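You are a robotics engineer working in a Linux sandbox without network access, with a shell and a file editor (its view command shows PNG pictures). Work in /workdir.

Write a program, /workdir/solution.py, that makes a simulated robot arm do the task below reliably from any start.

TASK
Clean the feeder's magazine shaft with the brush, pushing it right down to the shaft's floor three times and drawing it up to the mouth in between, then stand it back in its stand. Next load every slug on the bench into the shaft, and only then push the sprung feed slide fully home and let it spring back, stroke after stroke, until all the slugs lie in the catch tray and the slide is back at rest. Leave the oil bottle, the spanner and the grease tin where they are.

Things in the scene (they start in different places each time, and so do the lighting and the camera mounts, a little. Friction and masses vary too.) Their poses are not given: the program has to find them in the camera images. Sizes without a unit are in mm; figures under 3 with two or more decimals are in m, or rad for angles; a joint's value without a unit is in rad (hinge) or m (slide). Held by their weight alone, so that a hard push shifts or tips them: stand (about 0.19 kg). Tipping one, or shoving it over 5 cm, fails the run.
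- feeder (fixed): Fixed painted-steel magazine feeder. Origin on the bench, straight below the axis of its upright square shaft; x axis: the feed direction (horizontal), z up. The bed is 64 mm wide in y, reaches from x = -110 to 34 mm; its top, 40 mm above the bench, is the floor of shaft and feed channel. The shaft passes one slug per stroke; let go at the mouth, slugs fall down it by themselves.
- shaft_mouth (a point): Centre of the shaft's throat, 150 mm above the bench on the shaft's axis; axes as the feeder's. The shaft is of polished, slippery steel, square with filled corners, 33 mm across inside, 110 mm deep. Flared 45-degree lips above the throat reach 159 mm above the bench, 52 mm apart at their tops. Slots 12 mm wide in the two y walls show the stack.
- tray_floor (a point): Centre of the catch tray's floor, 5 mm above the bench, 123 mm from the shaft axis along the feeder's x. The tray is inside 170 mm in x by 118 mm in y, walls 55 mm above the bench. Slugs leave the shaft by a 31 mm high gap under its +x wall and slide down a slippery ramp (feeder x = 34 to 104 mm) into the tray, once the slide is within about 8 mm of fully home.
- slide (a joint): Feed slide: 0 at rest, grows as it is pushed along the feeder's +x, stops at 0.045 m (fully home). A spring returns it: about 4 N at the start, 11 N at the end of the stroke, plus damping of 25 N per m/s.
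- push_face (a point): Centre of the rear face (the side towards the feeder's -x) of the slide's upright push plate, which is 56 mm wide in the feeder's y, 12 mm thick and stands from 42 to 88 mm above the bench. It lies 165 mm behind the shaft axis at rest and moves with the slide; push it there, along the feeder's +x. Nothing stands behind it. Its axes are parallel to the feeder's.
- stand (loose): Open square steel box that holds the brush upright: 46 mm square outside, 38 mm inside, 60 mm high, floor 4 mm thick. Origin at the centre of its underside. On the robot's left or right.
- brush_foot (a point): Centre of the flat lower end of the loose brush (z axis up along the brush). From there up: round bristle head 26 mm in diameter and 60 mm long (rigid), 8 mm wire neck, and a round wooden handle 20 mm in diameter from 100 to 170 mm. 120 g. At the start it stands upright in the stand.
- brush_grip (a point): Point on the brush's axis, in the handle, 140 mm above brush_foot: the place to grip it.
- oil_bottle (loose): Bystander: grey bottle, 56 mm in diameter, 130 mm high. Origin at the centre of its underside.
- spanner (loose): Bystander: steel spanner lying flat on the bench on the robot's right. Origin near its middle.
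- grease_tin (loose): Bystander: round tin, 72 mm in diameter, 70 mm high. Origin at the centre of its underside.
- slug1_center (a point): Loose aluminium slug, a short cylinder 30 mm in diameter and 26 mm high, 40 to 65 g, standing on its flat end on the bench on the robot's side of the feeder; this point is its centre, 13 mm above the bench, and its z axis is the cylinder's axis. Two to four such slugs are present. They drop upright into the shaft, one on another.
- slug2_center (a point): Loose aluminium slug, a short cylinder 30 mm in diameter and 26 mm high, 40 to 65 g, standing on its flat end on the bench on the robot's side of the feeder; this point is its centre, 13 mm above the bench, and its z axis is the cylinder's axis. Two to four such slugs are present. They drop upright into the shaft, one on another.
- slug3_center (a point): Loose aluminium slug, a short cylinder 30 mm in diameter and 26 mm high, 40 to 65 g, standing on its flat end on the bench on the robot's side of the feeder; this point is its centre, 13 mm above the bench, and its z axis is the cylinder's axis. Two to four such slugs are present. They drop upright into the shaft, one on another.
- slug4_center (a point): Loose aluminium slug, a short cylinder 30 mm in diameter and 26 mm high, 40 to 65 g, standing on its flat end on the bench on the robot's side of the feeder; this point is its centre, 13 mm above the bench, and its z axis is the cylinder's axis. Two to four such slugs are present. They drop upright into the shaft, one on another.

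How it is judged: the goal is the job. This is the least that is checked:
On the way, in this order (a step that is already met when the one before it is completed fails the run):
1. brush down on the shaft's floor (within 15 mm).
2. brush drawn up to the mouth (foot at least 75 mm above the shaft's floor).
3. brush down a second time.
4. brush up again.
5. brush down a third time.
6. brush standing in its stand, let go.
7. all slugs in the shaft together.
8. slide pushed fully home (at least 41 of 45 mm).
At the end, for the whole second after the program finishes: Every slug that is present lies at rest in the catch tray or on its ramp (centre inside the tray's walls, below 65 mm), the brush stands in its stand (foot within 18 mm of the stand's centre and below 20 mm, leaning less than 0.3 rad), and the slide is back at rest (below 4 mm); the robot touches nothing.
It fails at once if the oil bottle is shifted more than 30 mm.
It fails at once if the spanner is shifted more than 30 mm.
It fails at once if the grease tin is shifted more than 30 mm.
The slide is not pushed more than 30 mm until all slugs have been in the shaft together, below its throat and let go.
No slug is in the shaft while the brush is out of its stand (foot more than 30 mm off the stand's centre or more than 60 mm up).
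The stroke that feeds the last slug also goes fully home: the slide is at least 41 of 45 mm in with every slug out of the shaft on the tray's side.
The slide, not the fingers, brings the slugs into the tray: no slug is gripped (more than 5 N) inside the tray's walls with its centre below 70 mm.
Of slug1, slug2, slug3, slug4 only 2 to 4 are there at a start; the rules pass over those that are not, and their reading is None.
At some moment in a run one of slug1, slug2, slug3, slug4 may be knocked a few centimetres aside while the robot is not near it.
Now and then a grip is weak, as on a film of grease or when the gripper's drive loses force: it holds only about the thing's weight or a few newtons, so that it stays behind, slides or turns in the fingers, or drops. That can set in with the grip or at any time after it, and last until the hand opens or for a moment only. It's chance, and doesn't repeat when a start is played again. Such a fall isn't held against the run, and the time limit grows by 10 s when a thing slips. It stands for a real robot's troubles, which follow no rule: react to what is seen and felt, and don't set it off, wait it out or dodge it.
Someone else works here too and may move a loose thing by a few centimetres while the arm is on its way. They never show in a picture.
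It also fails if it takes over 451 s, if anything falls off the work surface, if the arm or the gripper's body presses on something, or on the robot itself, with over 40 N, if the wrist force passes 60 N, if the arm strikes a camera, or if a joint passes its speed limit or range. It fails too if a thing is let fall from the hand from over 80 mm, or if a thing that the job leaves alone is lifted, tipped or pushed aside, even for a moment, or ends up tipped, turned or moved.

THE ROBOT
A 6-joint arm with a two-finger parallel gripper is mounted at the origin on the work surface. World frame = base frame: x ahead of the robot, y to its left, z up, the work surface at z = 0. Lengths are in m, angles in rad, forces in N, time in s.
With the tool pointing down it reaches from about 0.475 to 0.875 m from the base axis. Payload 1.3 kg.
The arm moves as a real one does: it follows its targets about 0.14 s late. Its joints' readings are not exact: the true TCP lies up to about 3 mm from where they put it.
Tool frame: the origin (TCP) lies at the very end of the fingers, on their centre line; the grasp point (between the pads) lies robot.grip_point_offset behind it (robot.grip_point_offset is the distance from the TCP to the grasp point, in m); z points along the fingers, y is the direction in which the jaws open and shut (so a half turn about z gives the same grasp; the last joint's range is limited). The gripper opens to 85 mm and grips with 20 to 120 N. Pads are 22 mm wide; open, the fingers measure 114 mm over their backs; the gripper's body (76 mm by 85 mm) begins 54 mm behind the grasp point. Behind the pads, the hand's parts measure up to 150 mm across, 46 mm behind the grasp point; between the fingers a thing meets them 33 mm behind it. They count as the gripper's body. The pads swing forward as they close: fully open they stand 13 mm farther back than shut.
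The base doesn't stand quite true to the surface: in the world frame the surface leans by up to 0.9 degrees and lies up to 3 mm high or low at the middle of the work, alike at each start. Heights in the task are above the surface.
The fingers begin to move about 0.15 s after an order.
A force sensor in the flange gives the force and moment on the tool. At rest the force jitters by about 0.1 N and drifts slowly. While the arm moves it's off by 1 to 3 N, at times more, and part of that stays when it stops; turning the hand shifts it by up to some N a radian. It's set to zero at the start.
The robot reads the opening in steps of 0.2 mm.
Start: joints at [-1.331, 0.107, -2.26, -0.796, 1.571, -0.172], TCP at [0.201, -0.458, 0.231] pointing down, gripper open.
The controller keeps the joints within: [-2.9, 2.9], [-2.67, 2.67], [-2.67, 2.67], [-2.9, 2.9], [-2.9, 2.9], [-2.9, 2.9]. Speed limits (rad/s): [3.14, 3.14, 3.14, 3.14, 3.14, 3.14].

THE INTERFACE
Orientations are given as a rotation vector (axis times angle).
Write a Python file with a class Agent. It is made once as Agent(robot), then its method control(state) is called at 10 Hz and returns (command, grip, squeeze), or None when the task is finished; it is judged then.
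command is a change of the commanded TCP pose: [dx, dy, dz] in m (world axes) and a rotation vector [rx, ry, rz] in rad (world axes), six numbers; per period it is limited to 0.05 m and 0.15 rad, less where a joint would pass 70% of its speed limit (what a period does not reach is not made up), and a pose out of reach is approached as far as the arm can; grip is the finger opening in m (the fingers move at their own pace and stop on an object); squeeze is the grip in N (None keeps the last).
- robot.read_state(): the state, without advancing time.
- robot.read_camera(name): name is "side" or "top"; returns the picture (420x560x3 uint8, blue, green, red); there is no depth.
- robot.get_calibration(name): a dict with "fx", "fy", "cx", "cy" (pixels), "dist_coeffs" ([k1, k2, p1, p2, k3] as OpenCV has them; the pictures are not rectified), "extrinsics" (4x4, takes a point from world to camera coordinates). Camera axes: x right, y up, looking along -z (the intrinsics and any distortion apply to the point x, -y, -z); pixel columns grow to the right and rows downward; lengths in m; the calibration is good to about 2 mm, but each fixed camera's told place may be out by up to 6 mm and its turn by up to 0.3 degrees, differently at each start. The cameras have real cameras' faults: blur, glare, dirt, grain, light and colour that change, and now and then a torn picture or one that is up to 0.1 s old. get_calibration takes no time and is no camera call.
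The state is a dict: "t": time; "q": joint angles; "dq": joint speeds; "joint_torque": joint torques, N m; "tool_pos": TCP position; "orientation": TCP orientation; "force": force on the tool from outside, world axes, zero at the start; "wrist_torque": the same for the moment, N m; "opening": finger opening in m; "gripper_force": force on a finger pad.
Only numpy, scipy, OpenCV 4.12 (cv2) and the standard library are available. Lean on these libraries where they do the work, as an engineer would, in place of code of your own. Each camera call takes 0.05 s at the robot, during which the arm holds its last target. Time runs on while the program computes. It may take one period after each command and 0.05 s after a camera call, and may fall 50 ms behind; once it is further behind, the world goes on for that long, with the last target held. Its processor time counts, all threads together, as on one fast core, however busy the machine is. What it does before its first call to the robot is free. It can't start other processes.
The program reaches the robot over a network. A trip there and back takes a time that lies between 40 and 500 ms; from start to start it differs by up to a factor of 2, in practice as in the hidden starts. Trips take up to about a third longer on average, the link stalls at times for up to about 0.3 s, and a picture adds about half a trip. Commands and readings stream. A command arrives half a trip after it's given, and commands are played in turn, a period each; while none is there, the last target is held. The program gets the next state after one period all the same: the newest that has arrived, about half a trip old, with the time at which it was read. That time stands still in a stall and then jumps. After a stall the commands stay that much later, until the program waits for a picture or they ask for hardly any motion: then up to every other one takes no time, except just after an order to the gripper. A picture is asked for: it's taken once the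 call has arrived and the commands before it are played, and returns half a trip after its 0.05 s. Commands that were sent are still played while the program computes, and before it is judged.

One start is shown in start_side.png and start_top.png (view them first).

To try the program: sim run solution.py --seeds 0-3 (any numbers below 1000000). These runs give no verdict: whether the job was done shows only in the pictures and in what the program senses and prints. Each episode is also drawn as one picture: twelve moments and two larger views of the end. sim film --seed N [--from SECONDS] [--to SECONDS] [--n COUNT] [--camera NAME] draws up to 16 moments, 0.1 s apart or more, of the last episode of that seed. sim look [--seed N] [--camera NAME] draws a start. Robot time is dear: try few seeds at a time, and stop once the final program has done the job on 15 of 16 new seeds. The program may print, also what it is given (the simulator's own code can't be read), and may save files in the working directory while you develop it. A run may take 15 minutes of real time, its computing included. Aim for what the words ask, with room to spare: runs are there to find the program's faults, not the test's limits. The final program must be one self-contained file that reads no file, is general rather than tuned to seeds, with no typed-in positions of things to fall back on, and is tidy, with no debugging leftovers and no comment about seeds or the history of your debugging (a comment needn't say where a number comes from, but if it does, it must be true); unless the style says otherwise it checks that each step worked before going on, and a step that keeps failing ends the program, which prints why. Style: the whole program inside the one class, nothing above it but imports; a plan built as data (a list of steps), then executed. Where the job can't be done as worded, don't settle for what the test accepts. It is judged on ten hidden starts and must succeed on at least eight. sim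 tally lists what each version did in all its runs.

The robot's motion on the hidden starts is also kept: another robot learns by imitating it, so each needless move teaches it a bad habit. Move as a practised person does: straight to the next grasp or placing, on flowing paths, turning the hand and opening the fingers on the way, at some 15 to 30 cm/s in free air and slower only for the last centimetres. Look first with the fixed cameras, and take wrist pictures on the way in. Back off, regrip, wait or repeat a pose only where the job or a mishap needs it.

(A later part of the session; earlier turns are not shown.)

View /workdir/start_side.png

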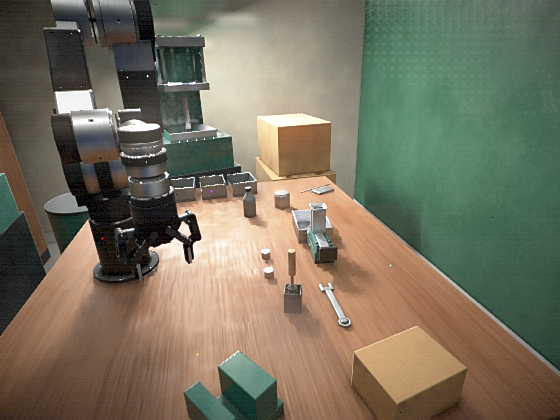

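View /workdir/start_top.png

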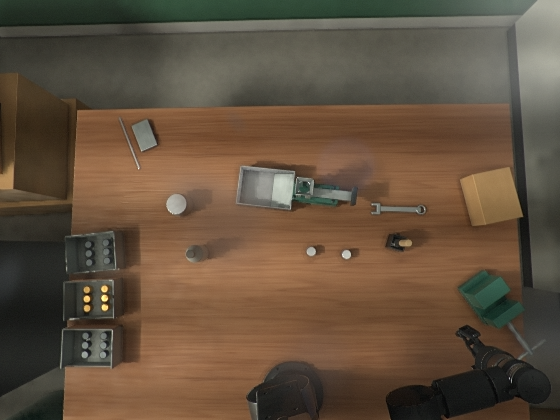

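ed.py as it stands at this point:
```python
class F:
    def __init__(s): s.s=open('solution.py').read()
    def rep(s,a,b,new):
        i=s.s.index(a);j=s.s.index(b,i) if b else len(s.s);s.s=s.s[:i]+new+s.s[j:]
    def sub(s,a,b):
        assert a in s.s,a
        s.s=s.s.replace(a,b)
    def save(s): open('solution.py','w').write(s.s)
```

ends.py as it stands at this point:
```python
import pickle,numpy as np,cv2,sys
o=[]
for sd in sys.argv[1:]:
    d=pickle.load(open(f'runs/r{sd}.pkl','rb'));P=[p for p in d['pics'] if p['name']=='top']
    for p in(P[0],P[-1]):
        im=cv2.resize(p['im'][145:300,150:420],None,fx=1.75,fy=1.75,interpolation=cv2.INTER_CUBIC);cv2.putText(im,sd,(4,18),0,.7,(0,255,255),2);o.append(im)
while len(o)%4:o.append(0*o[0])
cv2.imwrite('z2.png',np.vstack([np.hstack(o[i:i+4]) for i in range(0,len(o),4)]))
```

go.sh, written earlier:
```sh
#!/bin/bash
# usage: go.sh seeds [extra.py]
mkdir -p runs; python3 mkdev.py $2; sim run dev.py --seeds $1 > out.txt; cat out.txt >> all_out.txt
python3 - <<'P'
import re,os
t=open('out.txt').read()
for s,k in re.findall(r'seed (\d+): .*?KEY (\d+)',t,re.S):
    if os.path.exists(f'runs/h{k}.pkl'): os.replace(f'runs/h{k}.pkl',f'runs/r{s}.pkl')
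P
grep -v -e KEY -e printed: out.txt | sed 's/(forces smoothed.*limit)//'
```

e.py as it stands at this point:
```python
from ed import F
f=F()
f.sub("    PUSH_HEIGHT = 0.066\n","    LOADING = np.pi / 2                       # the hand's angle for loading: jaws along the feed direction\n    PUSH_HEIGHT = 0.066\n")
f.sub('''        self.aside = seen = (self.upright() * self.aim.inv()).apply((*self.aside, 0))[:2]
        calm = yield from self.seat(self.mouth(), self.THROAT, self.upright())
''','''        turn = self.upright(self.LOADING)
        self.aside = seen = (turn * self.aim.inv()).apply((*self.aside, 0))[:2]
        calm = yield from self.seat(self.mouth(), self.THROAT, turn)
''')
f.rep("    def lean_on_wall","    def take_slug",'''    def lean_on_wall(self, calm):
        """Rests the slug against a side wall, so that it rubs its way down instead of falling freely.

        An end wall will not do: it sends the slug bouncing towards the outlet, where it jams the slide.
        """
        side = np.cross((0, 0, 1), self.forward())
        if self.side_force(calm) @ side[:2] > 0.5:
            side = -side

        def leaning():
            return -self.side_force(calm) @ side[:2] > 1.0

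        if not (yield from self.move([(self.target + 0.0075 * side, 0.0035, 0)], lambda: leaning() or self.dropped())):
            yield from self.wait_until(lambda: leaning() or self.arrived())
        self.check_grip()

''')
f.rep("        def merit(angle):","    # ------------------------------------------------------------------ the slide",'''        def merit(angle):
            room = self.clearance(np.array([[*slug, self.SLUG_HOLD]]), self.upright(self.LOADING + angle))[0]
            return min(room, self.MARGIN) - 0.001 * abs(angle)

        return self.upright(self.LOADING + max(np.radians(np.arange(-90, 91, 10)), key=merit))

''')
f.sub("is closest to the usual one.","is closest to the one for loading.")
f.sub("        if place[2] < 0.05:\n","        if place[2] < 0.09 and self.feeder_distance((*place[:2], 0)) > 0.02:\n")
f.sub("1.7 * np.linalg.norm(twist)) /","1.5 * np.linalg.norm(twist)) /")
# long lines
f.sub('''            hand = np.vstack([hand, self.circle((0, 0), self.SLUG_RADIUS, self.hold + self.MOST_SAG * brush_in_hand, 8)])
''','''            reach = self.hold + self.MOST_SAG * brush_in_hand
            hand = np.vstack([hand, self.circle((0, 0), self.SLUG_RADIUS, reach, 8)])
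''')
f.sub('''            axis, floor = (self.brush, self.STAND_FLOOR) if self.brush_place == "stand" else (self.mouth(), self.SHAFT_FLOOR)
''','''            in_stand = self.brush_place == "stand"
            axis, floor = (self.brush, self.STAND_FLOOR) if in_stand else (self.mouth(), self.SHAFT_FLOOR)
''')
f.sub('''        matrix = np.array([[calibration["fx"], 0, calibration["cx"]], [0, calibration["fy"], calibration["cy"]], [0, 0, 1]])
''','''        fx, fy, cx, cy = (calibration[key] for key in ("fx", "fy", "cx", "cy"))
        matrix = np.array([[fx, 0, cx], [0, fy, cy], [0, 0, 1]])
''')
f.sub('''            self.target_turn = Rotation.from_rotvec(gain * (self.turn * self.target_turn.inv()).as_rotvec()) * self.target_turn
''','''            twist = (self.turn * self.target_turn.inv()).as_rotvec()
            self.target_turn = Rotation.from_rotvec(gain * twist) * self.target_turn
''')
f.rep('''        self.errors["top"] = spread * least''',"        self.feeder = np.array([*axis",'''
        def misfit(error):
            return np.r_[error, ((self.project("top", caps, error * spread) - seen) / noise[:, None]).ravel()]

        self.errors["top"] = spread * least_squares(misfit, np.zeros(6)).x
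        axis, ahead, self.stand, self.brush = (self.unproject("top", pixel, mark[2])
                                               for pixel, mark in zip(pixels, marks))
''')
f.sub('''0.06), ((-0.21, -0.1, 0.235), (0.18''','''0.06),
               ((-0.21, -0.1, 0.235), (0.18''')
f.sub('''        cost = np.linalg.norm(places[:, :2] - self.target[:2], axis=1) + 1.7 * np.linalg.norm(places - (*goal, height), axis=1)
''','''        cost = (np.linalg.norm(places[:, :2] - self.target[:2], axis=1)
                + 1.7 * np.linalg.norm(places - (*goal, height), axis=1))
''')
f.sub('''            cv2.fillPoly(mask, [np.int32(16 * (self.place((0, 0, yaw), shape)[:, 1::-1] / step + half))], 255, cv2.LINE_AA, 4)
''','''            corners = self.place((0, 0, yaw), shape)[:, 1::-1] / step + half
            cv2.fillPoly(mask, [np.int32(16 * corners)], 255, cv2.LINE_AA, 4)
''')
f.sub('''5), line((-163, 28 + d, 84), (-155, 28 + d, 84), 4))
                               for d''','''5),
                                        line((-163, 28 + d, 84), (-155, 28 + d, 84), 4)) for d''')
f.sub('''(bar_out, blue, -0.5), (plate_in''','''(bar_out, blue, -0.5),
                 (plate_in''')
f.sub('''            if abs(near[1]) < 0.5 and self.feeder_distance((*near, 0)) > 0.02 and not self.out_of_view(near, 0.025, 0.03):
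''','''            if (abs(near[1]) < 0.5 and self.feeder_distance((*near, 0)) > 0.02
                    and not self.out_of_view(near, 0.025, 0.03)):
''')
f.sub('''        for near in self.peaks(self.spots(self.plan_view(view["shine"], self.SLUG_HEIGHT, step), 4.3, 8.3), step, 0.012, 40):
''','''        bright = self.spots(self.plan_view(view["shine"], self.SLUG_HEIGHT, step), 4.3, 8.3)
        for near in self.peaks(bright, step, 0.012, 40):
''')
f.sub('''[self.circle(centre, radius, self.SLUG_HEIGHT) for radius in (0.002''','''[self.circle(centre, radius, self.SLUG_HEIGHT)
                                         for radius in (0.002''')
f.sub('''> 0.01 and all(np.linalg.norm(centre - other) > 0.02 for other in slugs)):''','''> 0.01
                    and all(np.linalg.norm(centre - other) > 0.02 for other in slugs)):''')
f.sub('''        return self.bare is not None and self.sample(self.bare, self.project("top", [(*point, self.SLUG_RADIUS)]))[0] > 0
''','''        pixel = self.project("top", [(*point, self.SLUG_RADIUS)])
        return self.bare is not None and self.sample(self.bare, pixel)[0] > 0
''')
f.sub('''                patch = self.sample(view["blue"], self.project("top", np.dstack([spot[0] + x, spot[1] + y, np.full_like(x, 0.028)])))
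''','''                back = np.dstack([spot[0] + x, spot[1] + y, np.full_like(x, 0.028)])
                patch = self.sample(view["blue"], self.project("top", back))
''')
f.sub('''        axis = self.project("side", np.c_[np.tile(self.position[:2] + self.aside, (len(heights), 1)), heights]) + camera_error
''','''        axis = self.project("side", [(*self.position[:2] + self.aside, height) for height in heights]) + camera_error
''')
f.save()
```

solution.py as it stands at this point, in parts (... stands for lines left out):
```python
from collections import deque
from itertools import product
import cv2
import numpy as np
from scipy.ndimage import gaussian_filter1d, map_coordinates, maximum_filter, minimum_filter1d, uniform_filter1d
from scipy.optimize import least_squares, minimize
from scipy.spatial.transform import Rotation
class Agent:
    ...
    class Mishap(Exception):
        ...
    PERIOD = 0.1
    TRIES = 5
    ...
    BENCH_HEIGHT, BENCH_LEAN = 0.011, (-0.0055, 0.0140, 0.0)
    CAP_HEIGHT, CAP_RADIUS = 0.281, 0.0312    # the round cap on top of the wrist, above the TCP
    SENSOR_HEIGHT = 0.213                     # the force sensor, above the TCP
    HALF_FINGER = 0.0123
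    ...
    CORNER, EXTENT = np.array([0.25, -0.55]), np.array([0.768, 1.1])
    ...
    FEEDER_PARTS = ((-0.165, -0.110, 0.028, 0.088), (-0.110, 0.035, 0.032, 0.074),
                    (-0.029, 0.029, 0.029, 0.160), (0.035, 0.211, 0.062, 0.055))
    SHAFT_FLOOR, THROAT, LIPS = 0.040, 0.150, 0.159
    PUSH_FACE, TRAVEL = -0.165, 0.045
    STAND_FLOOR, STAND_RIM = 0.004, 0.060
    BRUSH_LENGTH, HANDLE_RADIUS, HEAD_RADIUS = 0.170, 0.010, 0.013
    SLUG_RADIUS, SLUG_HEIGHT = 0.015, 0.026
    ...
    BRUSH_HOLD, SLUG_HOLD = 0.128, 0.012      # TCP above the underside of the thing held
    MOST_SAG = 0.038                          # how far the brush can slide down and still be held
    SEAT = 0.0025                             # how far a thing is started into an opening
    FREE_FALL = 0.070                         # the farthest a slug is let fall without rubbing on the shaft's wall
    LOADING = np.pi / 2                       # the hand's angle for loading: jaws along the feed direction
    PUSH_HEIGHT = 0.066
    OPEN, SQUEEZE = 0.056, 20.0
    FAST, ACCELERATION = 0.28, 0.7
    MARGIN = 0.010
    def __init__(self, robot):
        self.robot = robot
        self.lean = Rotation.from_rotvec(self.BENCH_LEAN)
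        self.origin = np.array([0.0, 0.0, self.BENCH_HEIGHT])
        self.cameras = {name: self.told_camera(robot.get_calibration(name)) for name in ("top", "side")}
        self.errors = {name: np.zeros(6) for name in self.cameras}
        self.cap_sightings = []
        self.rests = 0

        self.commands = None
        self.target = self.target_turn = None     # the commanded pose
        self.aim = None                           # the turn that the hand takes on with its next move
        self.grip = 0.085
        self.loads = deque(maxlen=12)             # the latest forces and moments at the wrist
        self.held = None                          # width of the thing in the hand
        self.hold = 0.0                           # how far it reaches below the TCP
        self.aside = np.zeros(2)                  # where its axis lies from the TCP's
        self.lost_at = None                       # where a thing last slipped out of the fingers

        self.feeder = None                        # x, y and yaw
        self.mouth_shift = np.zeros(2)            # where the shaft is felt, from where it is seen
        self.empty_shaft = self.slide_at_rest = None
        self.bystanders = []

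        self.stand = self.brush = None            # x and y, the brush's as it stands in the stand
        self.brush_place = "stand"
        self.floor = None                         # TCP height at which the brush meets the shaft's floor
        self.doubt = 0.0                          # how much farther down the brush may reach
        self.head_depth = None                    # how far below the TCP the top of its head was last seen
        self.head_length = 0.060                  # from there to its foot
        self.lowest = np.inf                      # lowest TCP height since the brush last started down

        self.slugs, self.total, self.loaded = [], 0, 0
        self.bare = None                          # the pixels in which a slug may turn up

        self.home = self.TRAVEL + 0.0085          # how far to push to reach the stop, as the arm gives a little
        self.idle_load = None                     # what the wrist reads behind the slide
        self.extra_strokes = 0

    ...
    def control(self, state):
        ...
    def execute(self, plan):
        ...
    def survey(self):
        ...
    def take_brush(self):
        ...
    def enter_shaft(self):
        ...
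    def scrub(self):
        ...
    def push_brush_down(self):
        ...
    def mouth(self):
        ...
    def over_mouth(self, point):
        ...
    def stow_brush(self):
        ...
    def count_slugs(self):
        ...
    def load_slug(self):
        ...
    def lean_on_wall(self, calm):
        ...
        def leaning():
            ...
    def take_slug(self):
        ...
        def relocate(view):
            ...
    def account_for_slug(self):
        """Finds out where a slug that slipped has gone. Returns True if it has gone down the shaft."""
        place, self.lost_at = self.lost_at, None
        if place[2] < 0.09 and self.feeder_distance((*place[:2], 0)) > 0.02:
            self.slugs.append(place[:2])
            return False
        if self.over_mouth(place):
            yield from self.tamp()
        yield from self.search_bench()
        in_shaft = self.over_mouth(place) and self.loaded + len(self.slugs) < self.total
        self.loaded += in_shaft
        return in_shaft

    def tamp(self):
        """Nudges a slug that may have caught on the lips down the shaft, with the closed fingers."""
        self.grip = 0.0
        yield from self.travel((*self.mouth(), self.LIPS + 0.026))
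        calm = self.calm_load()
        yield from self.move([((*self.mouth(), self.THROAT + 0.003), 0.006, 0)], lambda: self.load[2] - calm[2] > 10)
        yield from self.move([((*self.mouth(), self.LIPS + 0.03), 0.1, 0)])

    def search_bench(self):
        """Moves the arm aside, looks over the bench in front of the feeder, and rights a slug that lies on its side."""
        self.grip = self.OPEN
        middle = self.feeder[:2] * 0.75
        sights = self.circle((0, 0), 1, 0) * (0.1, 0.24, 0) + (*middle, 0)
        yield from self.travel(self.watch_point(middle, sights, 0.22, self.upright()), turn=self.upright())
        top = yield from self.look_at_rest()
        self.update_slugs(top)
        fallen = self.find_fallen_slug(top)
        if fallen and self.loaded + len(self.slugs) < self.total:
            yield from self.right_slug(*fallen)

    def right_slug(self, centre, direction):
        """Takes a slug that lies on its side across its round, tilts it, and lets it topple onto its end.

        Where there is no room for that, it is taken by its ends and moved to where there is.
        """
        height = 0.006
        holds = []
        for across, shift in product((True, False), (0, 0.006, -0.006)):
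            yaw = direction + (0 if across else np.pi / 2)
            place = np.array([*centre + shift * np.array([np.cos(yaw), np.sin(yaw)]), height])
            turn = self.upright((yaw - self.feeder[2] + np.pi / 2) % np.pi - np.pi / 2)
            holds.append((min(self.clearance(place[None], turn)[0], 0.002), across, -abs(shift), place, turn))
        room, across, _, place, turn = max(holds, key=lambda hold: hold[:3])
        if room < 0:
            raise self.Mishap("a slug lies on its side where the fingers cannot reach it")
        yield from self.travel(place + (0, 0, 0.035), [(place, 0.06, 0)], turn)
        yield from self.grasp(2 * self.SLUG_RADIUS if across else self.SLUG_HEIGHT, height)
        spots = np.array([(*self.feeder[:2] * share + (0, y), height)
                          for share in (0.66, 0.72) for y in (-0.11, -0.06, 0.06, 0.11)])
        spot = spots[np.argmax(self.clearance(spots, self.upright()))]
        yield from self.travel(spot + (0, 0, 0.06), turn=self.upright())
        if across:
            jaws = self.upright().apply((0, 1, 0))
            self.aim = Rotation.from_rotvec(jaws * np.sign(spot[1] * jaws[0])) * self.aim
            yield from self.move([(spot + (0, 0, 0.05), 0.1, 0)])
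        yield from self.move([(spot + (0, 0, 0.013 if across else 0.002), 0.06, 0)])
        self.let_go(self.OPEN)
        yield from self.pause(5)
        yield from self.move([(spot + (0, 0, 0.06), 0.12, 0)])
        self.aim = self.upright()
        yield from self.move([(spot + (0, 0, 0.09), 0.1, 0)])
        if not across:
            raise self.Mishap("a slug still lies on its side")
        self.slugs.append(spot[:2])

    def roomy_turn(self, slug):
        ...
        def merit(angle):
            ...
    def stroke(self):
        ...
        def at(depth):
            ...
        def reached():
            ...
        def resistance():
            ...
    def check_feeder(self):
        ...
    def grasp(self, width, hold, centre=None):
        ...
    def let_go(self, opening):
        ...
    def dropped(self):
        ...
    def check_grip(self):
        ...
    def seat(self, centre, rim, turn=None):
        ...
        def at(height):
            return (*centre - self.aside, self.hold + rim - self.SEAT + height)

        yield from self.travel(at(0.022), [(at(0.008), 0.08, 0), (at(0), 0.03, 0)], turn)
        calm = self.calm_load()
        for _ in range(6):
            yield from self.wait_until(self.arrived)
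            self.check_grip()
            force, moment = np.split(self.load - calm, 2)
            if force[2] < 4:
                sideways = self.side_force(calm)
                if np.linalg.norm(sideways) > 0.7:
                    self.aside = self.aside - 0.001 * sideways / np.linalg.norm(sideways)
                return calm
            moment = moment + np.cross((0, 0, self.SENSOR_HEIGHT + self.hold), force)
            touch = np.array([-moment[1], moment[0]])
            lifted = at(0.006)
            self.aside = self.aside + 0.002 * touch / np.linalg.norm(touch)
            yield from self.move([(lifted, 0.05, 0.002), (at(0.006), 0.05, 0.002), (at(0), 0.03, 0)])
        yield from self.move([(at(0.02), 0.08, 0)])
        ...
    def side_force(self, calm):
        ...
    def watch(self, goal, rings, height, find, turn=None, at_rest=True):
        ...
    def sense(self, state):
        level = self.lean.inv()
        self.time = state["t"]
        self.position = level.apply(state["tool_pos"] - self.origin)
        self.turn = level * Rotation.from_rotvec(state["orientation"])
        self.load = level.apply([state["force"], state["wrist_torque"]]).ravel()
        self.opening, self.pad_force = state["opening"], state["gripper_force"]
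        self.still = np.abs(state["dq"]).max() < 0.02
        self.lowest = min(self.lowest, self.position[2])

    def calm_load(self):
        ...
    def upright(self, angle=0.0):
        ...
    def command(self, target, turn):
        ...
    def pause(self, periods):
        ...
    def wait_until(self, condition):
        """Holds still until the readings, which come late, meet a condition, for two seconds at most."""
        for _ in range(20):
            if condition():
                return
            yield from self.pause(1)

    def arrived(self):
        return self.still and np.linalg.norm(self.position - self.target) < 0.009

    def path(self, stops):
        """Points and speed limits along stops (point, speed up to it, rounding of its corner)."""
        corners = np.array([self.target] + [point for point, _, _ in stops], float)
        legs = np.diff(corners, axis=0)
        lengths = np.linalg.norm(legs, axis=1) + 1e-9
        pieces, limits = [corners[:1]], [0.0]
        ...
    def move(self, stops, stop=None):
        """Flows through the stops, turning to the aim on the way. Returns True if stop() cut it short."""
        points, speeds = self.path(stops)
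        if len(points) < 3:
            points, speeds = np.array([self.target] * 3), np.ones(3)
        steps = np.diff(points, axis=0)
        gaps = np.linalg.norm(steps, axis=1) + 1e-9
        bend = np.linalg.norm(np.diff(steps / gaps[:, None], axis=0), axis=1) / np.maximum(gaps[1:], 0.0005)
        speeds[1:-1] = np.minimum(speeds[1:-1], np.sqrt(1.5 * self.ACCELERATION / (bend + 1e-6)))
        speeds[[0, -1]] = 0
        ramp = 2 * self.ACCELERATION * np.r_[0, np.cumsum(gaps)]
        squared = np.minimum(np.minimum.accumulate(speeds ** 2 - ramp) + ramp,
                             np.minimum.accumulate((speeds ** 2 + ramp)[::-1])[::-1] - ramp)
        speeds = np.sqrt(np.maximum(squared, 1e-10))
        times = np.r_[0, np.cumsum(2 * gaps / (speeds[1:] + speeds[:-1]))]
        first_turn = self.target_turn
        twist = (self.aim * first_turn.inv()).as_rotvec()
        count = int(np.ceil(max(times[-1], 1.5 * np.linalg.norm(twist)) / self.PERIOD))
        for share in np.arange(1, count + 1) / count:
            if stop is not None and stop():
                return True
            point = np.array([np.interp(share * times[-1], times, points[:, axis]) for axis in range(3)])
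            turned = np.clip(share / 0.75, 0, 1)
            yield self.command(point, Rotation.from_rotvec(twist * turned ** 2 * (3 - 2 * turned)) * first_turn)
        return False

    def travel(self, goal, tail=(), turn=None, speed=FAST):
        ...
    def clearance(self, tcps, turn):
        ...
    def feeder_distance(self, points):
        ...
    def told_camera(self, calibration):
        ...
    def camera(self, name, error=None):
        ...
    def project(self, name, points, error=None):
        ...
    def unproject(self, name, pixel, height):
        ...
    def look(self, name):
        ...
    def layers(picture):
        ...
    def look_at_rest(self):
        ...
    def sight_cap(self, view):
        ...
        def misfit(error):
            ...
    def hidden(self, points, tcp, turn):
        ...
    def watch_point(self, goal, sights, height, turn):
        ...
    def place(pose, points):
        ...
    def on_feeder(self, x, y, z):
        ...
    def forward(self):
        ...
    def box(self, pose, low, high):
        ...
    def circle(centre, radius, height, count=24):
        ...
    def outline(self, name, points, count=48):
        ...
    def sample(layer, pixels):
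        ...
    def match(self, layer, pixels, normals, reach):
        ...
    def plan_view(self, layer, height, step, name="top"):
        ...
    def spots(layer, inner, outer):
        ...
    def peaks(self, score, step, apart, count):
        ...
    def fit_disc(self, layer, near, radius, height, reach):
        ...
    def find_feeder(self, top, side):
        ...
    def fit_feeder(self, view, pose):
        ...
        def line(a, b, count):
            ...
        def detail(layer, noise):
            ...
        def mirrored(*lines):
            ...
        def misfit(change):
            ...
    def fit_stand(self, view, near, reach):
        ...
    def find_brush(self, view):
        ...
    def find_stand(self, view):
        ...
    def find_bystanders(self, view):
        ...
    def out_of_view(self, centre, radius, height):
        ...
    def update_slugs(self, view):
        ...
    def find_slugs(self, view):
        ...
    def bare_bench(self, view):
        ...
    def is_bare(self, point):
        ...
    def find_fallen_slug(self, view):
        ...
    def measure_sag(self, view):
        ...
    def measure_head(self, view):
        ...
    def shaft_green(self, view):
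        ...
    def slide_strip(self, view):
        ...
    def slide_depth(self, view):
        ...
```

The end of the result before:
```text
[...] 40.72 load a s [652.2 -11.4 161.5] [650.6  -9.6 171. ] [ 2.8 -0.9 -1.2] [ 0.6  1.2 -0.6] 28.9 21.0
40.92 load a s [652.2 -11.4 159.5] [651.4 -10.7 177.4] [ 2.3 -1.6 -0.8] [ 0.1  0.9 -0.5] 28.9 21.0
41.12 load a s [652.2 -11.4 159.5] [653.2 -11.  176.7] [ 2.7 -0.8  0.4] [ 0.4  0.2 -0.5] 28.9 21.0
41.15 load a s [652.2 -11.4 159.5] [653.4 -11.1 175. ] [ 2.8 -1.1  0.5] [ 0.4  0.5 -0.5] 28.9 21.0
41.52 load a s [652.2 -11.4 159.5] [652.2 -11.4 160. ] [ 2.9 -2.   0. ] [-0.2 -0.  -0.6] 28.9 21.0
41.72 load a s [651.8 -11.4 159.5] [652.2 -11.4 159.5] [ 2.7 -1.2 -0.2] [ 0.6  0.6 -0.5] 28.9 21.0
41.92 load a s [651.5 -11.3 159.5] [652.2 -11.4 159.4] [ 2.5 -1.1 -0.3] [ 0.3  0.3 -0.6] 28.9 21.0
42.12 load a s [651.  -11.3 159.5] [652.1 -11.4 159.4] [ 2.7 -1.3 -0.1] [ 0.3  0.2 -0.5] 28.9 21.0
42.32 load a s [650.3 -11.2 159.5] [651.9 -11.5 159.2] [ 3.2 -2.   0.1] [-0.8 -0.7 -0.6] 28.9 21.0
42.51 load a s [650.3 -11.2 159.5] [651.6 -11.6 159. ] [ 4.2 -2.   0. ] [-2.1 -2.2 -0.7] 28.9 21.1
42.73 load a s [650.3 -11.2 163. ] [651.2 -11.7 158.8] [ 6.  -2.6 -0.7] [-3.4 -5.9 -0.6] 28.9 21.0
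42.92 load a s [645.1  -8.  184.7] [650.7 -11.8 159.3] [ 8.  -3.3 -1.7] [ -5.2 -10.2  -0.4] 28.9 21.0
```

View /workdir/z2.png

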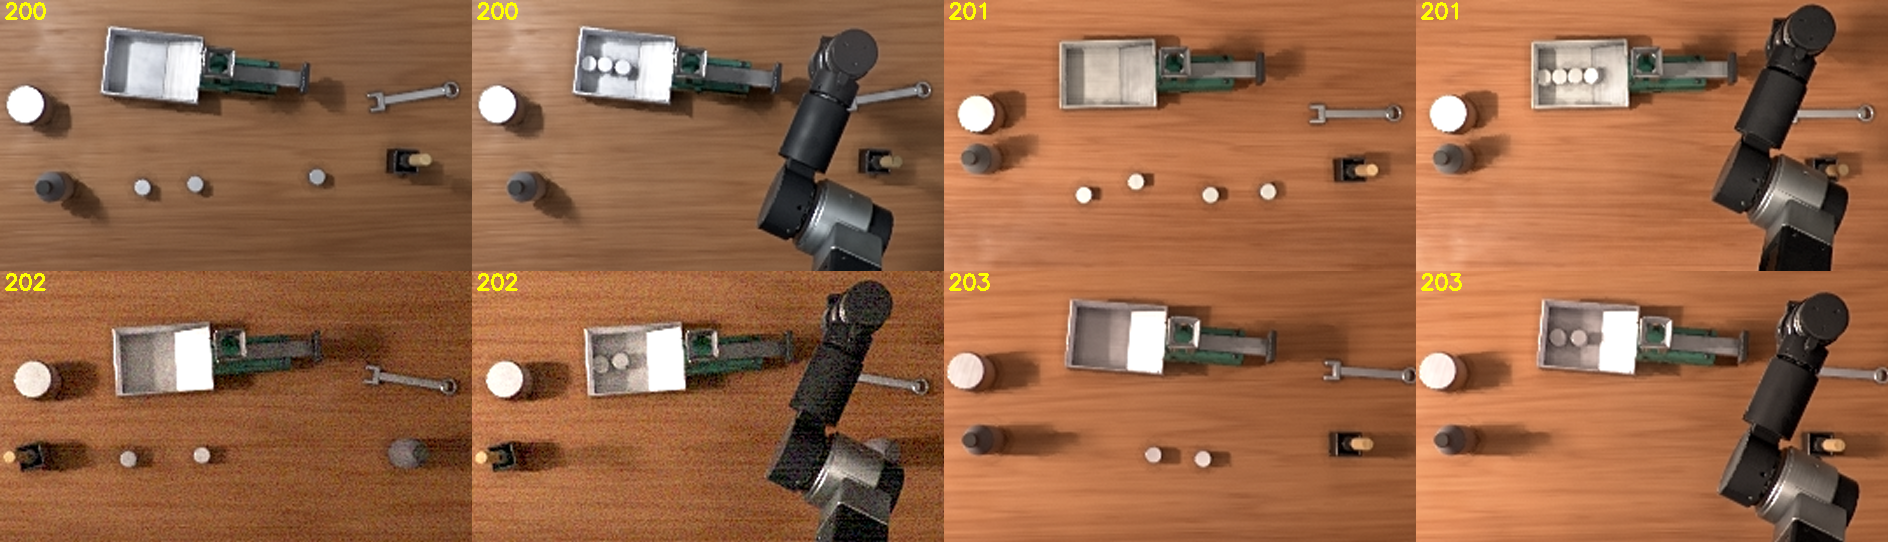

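```bash
cd /workdir && cat > e.py <<'E'
from ed import F
f=F()
f.sub('''        if not (yield from self.move([(self.target + 0.0075 * side, 0.0035, 0)], lambda: leaning() or self.dropped())):
            yield from self.wait_until(lambda: leaning() or self.arrived())
''','''        yield from self.move([(self.target + 0.0075 * side, 0.0035, 0)], lambda: leaning() or self.dropped())
''')
f.sub('''    def arrived(self):
        return self.still and np.linalg.norm(self.position - self.target) < 0.009
''','''    def arrived(self):
        """Whether the readings show the last move both begun and ended."""
        return self.strayed > 0.0007 and self.still and np.linalg.norm(self.position - self.target) < 0.009
''')
f.sub('''        points, speeds = self.path(stops)
        if len''','''        self.set_off, self.strayed = self.position, 0.0
        points, speeds = self.path(stops)
        if len''')
f.sub('''        self.lowest = min(self.lowest, self.position[2])
''','''        self.lowest = min(self.lowest, self.position[2])
        self.strayed = max(self.strayed, np.linalg.norm(self.position - self.set_off))
''')
f.sub('''        self.grip = 0.085
''','''        self.set_off = np.zeros(3)                # where the TCP was read when the last move was ordered
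        self.strayed = 0.0                        # the farthest it has been read from there since
        self.grip = 0.085
''')
f.rep('''            force, moment = np.split(self.load - calm, 2)
            if force[2] < 4:''','''            yield from self.move([(lifted''','''            force, moment = np.split(self.load - calm, 2)
            away = self.side_force(calm)
            if force[2] < 4:
                if np.linalg.norm(away) > 0.7:
                    self.aside = self.aside - 0.001 * away / np.linalg.norm(away)
                return calm
            if np.linalg.norm(away) < 1.5:        # a flat rim does not push aside, but tips the thing about its foot
                moment = moment + np.cross((0, 0, self.SENSOR_HEIGHT + self.hold), force)
                away = np.array([moment[1], -moment[0]])
            lifted = at(0.006)
            self.aside = self.aside - 0.002 * away / np.linalg.norm(away)
''')
f.save()
E
python3 e.py; python3 plot.py 202,201 48 76 f,y; cat plot.py | head -30
```

View /workdir/z.png

```text
import pickle,sys,numpy as np,cv2
def plot(ax,series,t,title,w=1800,h=230):
    im=np.full((h,w,3),255,'u1');lo=min(np.min(s) for s in series);hi=max(np.max(s) for s in series)+1e-9
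    X=lambda t_:((t_-t[0])/(t[-1]-t[0])*(w-60)+50)
    for k in range(int(t[0])+1,int(t[-1])+1):cv2.line(im,(int(X(k)),0),(int(X(k)),h),(225,225,225));cv2.putText(im,str(k),(int(X(k)),h-3),0,.35,(0,0,0))
    for v in np.linspace(lo,hi,5):y=int(h-15-(v-lo)/(hi-lo)*(h-30));cv2.line(im,(45,y),(w,y),(225,225,225));cv2.putText(im,'%.1f'%v,(0,y+4),0,.4,(0,0,0))
    for s,c in zip(series,[(0,0,255),(0,160,0),(255,0,0),(0,0,0)]):cv2.polylines(im,[np.c_[X(t),h-15-(s-lo)/(hi-lo)*(h-30)].astype('i4')],False,c,1,cv2.LINE_AA)
    cv2.putText(im,title,(60,14),0,.5,(0,0,0));ax.append(im)
ax=[]
for sd in sys.argv[1].split(','):
    L=[l for l in pickle.load(open(f'runs/r{sd}.pkl','rb'))['log'] if float(sys.argv[2])<=l['t']<=float(sys.argv[3])]
    g=lambda k:np.array([l[k] for l in L]);t=g('t')
    for w in sys.argv[4].split(','):
        if w=='xy':P=g('pos')[:,:2];plot(ax,list(((P-np.median(P,0))*1e3).clip(-10,10).T),t,sd+' xy-%s'%(np.median(P,0)*1e3).round(1))
        elif w=='pos':plot(ax,list(g('pos').T*1e3),t,sd+' pos')
        elif w=='z':plot(ax,[g('pos')[:,2]*1e3,g('cmd')[:,2]*1e3],t,sd+' z')
        elif w=='y':plot(ax,[g('pos')[:,1]*1e3,g('cmd')[:,1]*1e3],t,sd+' y')
        elif w=='o':plot(ax,[g('o')*1e3,g('pf')],t,sd+' opening, pad force')
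        else: plot(ax,list(g(w).T),t,sd+' '+w)
cv2.imwrite('z.png',np.vstack(ax))
```

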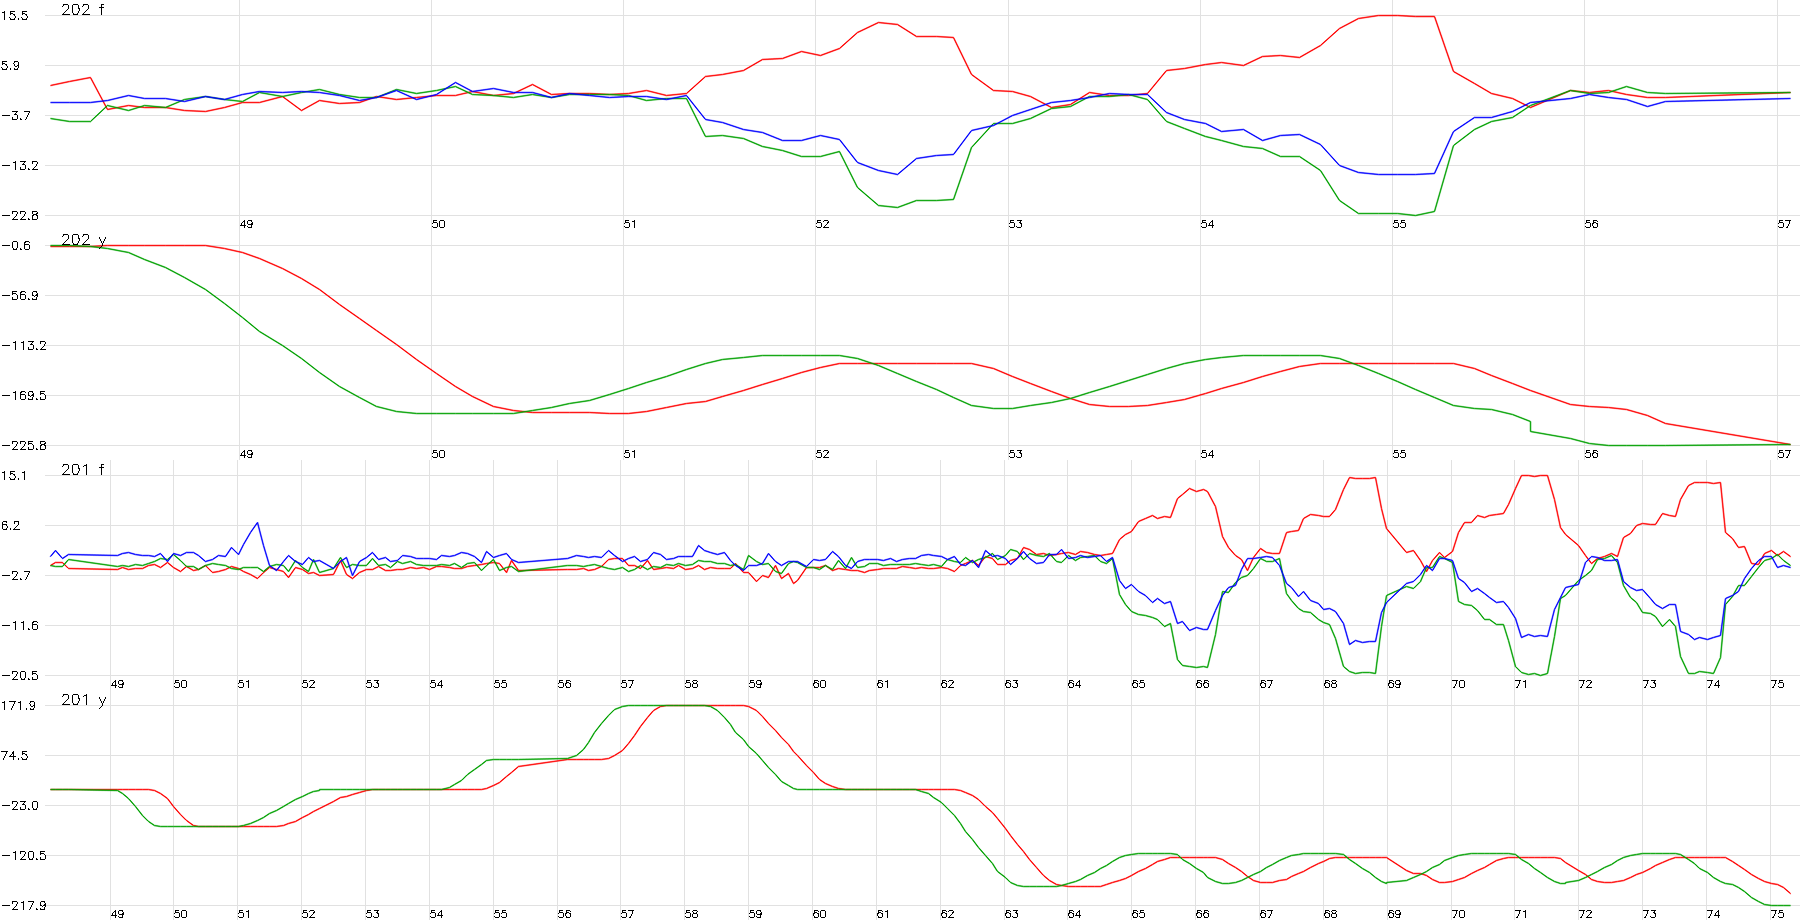

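```bash
cd /workdir && ./go.sh 6,13,22 x_inj.py | grep -v drawn; sim tally | tail -2; python3 ends.py 6 13 22 5 7
```

View /workdir/z2.png

```text
seed 6: ran (90.79 s, 1.14 s of it while the program computed)
  peaks : {'wrist_N': 21.24, 'joint_speed': 0.4}; upsets: ['slug1 knocked at 19.8 s']
    {'mid', 'high', 'lose'}
    INJECT high 5.9
    INJECT lose 24.4
    25.8 s, scrub the shaft: it has slipped out of the fingers.
    INJECT mid 48.1
    49.1 s, load a slug: it has slipped out of the fingers.
    Done after 89.3 s: shaft brushed, 3 slugs fed into the tray.
seed 13: ran (80.8 s, 1.4 s of it while the program computed)
  peaks : {'wrist_N': 21.85, 'joint_speed': 0.51}; upsets: ['slug1 was moved 32 mm at 3.2 s', 'slug1 knocked at 48.4 s']
    {'slide3', 'mid'}
    INJECT slide3 22.7
    INJECT mid 38.2
    39.2 s, load a slug: it has slipped out of the fingers.
    48.3 s, load a slug: it has slipped out of the fingers.
    Done after 79.3 s: shaft brushed, 2 slugs fed into the tray.
seed 22: ran (80.63 s, 1.08 s of it while the program computed)
  peaks : {'wrist_N': 45.16, 'joint_speed': 0.38}
    {'wedge', 'small'}
    INJECT small 13.9
    43.1 s, load a slug: it has slipped out of the fingers.
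    INJECT wedge 47.7
    49.1 s, load a slug: it has slipped out of the fingers.
    75.4 s, empty the shaft: the shaft is not empty.
    76.4 s, empty the shaft: the shaft is not empty.
    77.3 s, empty the shaft: the shaft is not empty.
    78.2 s, empty the shaft: the shaft is not empty.
    79.2 s, empty the shaft: the shaft is not empty.
    Giving up: could not empty the shaft in 5 tries.
3 run
version 29, dev.py: 3 runs, on seeds 6,13,22; peak wrist force 45 N, highest fall 101 mm, largest shift of a thing to be left alone 0 mm
The program as it stands hasn't run.
```

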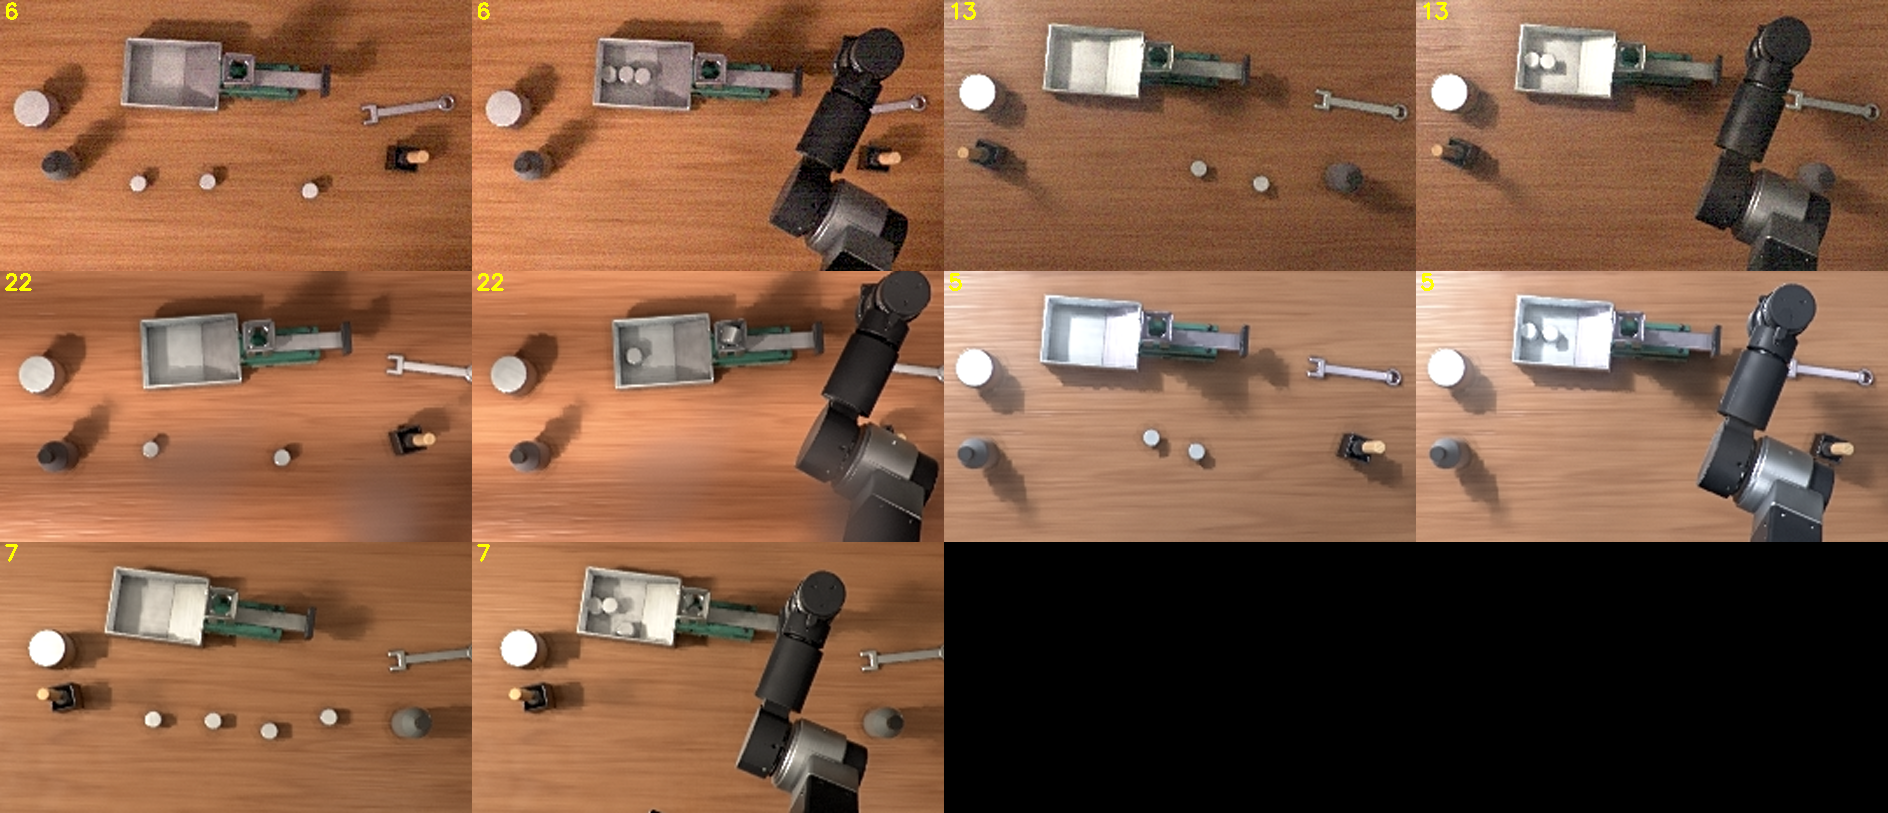

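```bash
cd /workdir && cat > e.py <<'E'
from ed import F
f=F()
f.sub("yield from self.tamp()","yield from self.clear_mouth()")
f.sub('''            yield from self.clear_mouth()
        yield from self.search_bench()
        in_shaft = self.over_mouth(place) and self.loaded''','''            may_be_in = not (yield from self.clear_mouth())
        yield from self.search_bench()
        in_shaft = may_be_in and self.loaded''')
f.sub('''        if self.over_mouth(place):
            may_be_in = not (yield from self.clear_mouth())
''','''        may_be_in = self.over_mouth(place) and not (yield from self.clear_mouth())
''')
f.rep("    def tamp(self)","    def search_bench",'''    def clear_mouth(self):
        """Feels for a slug that has caught on the lips. If there is one, puts it on the bench and returns True."""
        yield from self.travel((*self.mouth(), self.LIPS + 0.03), [((*self.mouth(), self.LIPS + 0.002), 0.06, 0)])
        yield from self.wait_until(lambda: self.arrived() and self.opening > self.OPEN - 0.01)
        self.grip = 0.0
        yield from self.wait_until(lambda: self.pad_force > 10 or self.opening < 0.015)
        yield from self.pause(3)
        if self.opening < 0.015:
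            return False
        self.held, self.hold = self.opening, self.SLUG_HEIGHT
        spot = self.free_spot()
        yield from self.travel((*spot, 0.05), [((*spot, self.hold), 0.06, 0)])
        self.let_go(self.OPEN)
        yield from self.pause(5)
        yield from self.move([((*spot, 0.06), 0.12, 0)])
        return True

    def free_spot(self):
        """A place on the bench in front of the feeder with room to put a slug down."""
        spots = np.array([(*self.feeder[:2] * share + (0, y), 0.006)
                          for share in (0.66, 0.72) for y in (-0.11, -0.06, 0.06, 0.11)])
        self_hold, self.hold = self.hold, 0.0
        return spots[np.argmax(self.clearance(spots, self.upright()))][:2]

''')
f.sub("        self_hold, self.hold = self.hold, 0.0\n","")
f.rep("        spots = np.array([(*self.feeder[:2] * share + (0, y), height)","        yield from self.travel(spot + (0, 0, 0.06), turn",'''        spot = np.append(self.free_spot(), height)
''')
f.sub("yield from self.travel((*spot, 0.05), [((*spot, self.hold), 0.06, 0)])","yield from self.travel((*spot, 0.05), [((*spot, self.hold), 0.06, 0)], self.upright())")
f.save()
E
python3 e.py; sed -n '/def account_for_slug/,/def roomy_turn/p' solution.py;  ./go.sh 7,22 x_inj.py | grep -v drawn; python3 ends.py 7 22
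```

View /workdir/z2.png

```text
    def account_for_slug(self):
        """Finds out where a slug that slipped has gone. Returns True if it has gone down the shaft."""
        place, self.lost_at = self.lost_at, None
        if place[2] < 0.09 and self.feeder_distance((*place[:2], 0)) > 0.02:
            self.slugs.append(place[:2])
            return False
        may_be_in = self.over_mouth(place) and not (yield from self.clear_mouth())
        yield from self.search_bench()
        in_shaft = may_be_in and self.loaded + len(self.slugs) < self.total
        self.loaded += in_shaft
        return in_shaft

    def clear_mouth(self):
        """Feels for a slug that has caught on the lips. If there is one, puts it on the bench and returns True."""
        yield from self.travel((*self.mouth(), self.LIPS + 0.03), [((*self.mouth(), self.LIPS + 0.002), 0.06, 0)])
        yield from self.wait_until(lambda: self.arrived() and self.opening > self.OPEN - 0.01)
        self.grip = 0.0
        yield from self.wait_until(lambda: self.pad_force > 10 or self.opening < 0.015)
        yield from self.pause(3)
        if self.opening < 0.015:
            return False
        self.held, self.hold = self.opening, self.SLUG_HEIGHT
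        spot = self.free_spot()
        yield from self.travel((*spot, 0.05), [((*spot, self.hold), 0.06, 0)], self.upright())
        self.let_go(self.OPEN)
        yield from self.pause(5)
        yield from self.move([((*spot, 0.06), 0.12, 0)])
        return True

    def free_spot(self):
        """A place on the bench in front of the feeder with room to put a slug down."""
        spots = np.array([(*self.feeder[:2] * share + (0, y), 0.006)
                          for share in (0.66, 0.72) for y in (-0.11, -0.06, 0.06, 0.11)])
        return spots[np.argmax(self.clearance(spots, self.upright()))][:2]

    def search_bench(self):
        """Moves the arm aside, looks over the bench in front of the feeder, and rights a slug that lies on its side."""
        self.grip = self.OPEN
        middle = self.feeder[:2] * 0.75
        sights = self.circle((0, 0), 1, 0) * (0.1, 0.24, 0) + (*middle, 0)
        yield from self.travel(self.watch_point(middle, sights, 0.22, self.upright()), turn=self.upright())
        top = yield from self.look_at_rest()
        self.update_slugs(top)
        fallen = self.find_fallen_slug(top)
        if fallen and self.loaded + len(self.slugs) < self.total:
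            yield from self.right_slug(*fallen)

    def right_slug(self, centre, direction):
        """Takes a slug that lies on its side across its round, tilts it, and lets it topple onto its end.

        Where there is no room for that, it is taken by its ends and moved to where there is.
        """
        height = 0.006
        holds = []
        for across, shift in product((True, False), (0, 0.006, -0.006)):
            yaw = direction + (0 if across else np.pi / 2)
            place = np.array([*centre + shift * np.array([np.cos(yaw), np.sin(yaw)]), height])
            turn = self.upright((yaw - self.feeder[2] + np.pi / 2) % np.pi - np.pi / 2)
            holds.append((min(self.clearance(place[None], turn)[0], 0.002), across, -abs(shift), place, turn))
        room, across, _, place, turn = max(holds, key=lambda hold: hold[:3])
        if room < 0:
            raise self.Mishap("a slug lies on its side where the fingers cannot reach it")
        yield from self.travel(place + (0, 0, 0.035), [(place, 0.06, 0)], turn)
        yield from self.grasp(2 * self.SLUG_RADIUS if across else self.SLUG_HEIGHT, height)
        spot = np.append(self.free_spot(), height)
        yield from self.travel(spot + (0, 0, 0.06), turn=self.upright())
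        if across:
            jaws = self.upright().apply((0, 1, 0))
            self.aim = Rotation.from_rotvec(jaws * np.sign(spot[1] * jaws[0])) * self.aim
            yield from self.move([(spot + (0, 0, 0.05), 0.1, 0)])
        yield from self.move([(spot + (0, 0, 0.013 if across else 0.002), 0.06, 0)])
        self.let_go(self.OPEN)
        yield from self.pause(5)
        yield from self.move([(spot + (0, 0, 0.06), 0.12, 0)])
        self.aim = self.upright()
        yield from self.move([(spot + (0, 0, 0.09), 0.1, 0)])
        if not across:
            raise self.Mishap("a slug still lies on its side")
        self.slugs.append(spot[:2])

    def roomy_turn(self, slug):
seed 7: stopped at 86.16 s: the force at the wrist passed 60 N (86.16 s, 1.29 s of it while the program computed)
  peaks : {'wrist_N': 60.72, 'joint_speed': 0.48}; upsets: ['slug2 knocked at 30.2 s']
    {'slide2', 'mouth'}
    INJECT slide2 19.8
    23.6 s, scrub the shaft: the brush has slid down in the fingers.
    INJECT mouth 46.8
    53.7 s, load a slug: it does not go in.
    54.1 s, load a slug: it has slipped out of the fingers.
seed 22: stopped at 45.64 s: the force at the wrist passed 60 N (45.64 s, 0.9 s of it while the program computed)
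  peaks : {'wrist_N': 61.11, 'joint_speed': 0.38}
    {'wedge', 'small'}
    INJECT small 14.1
    INJECT wedge 44.5
2 run
```

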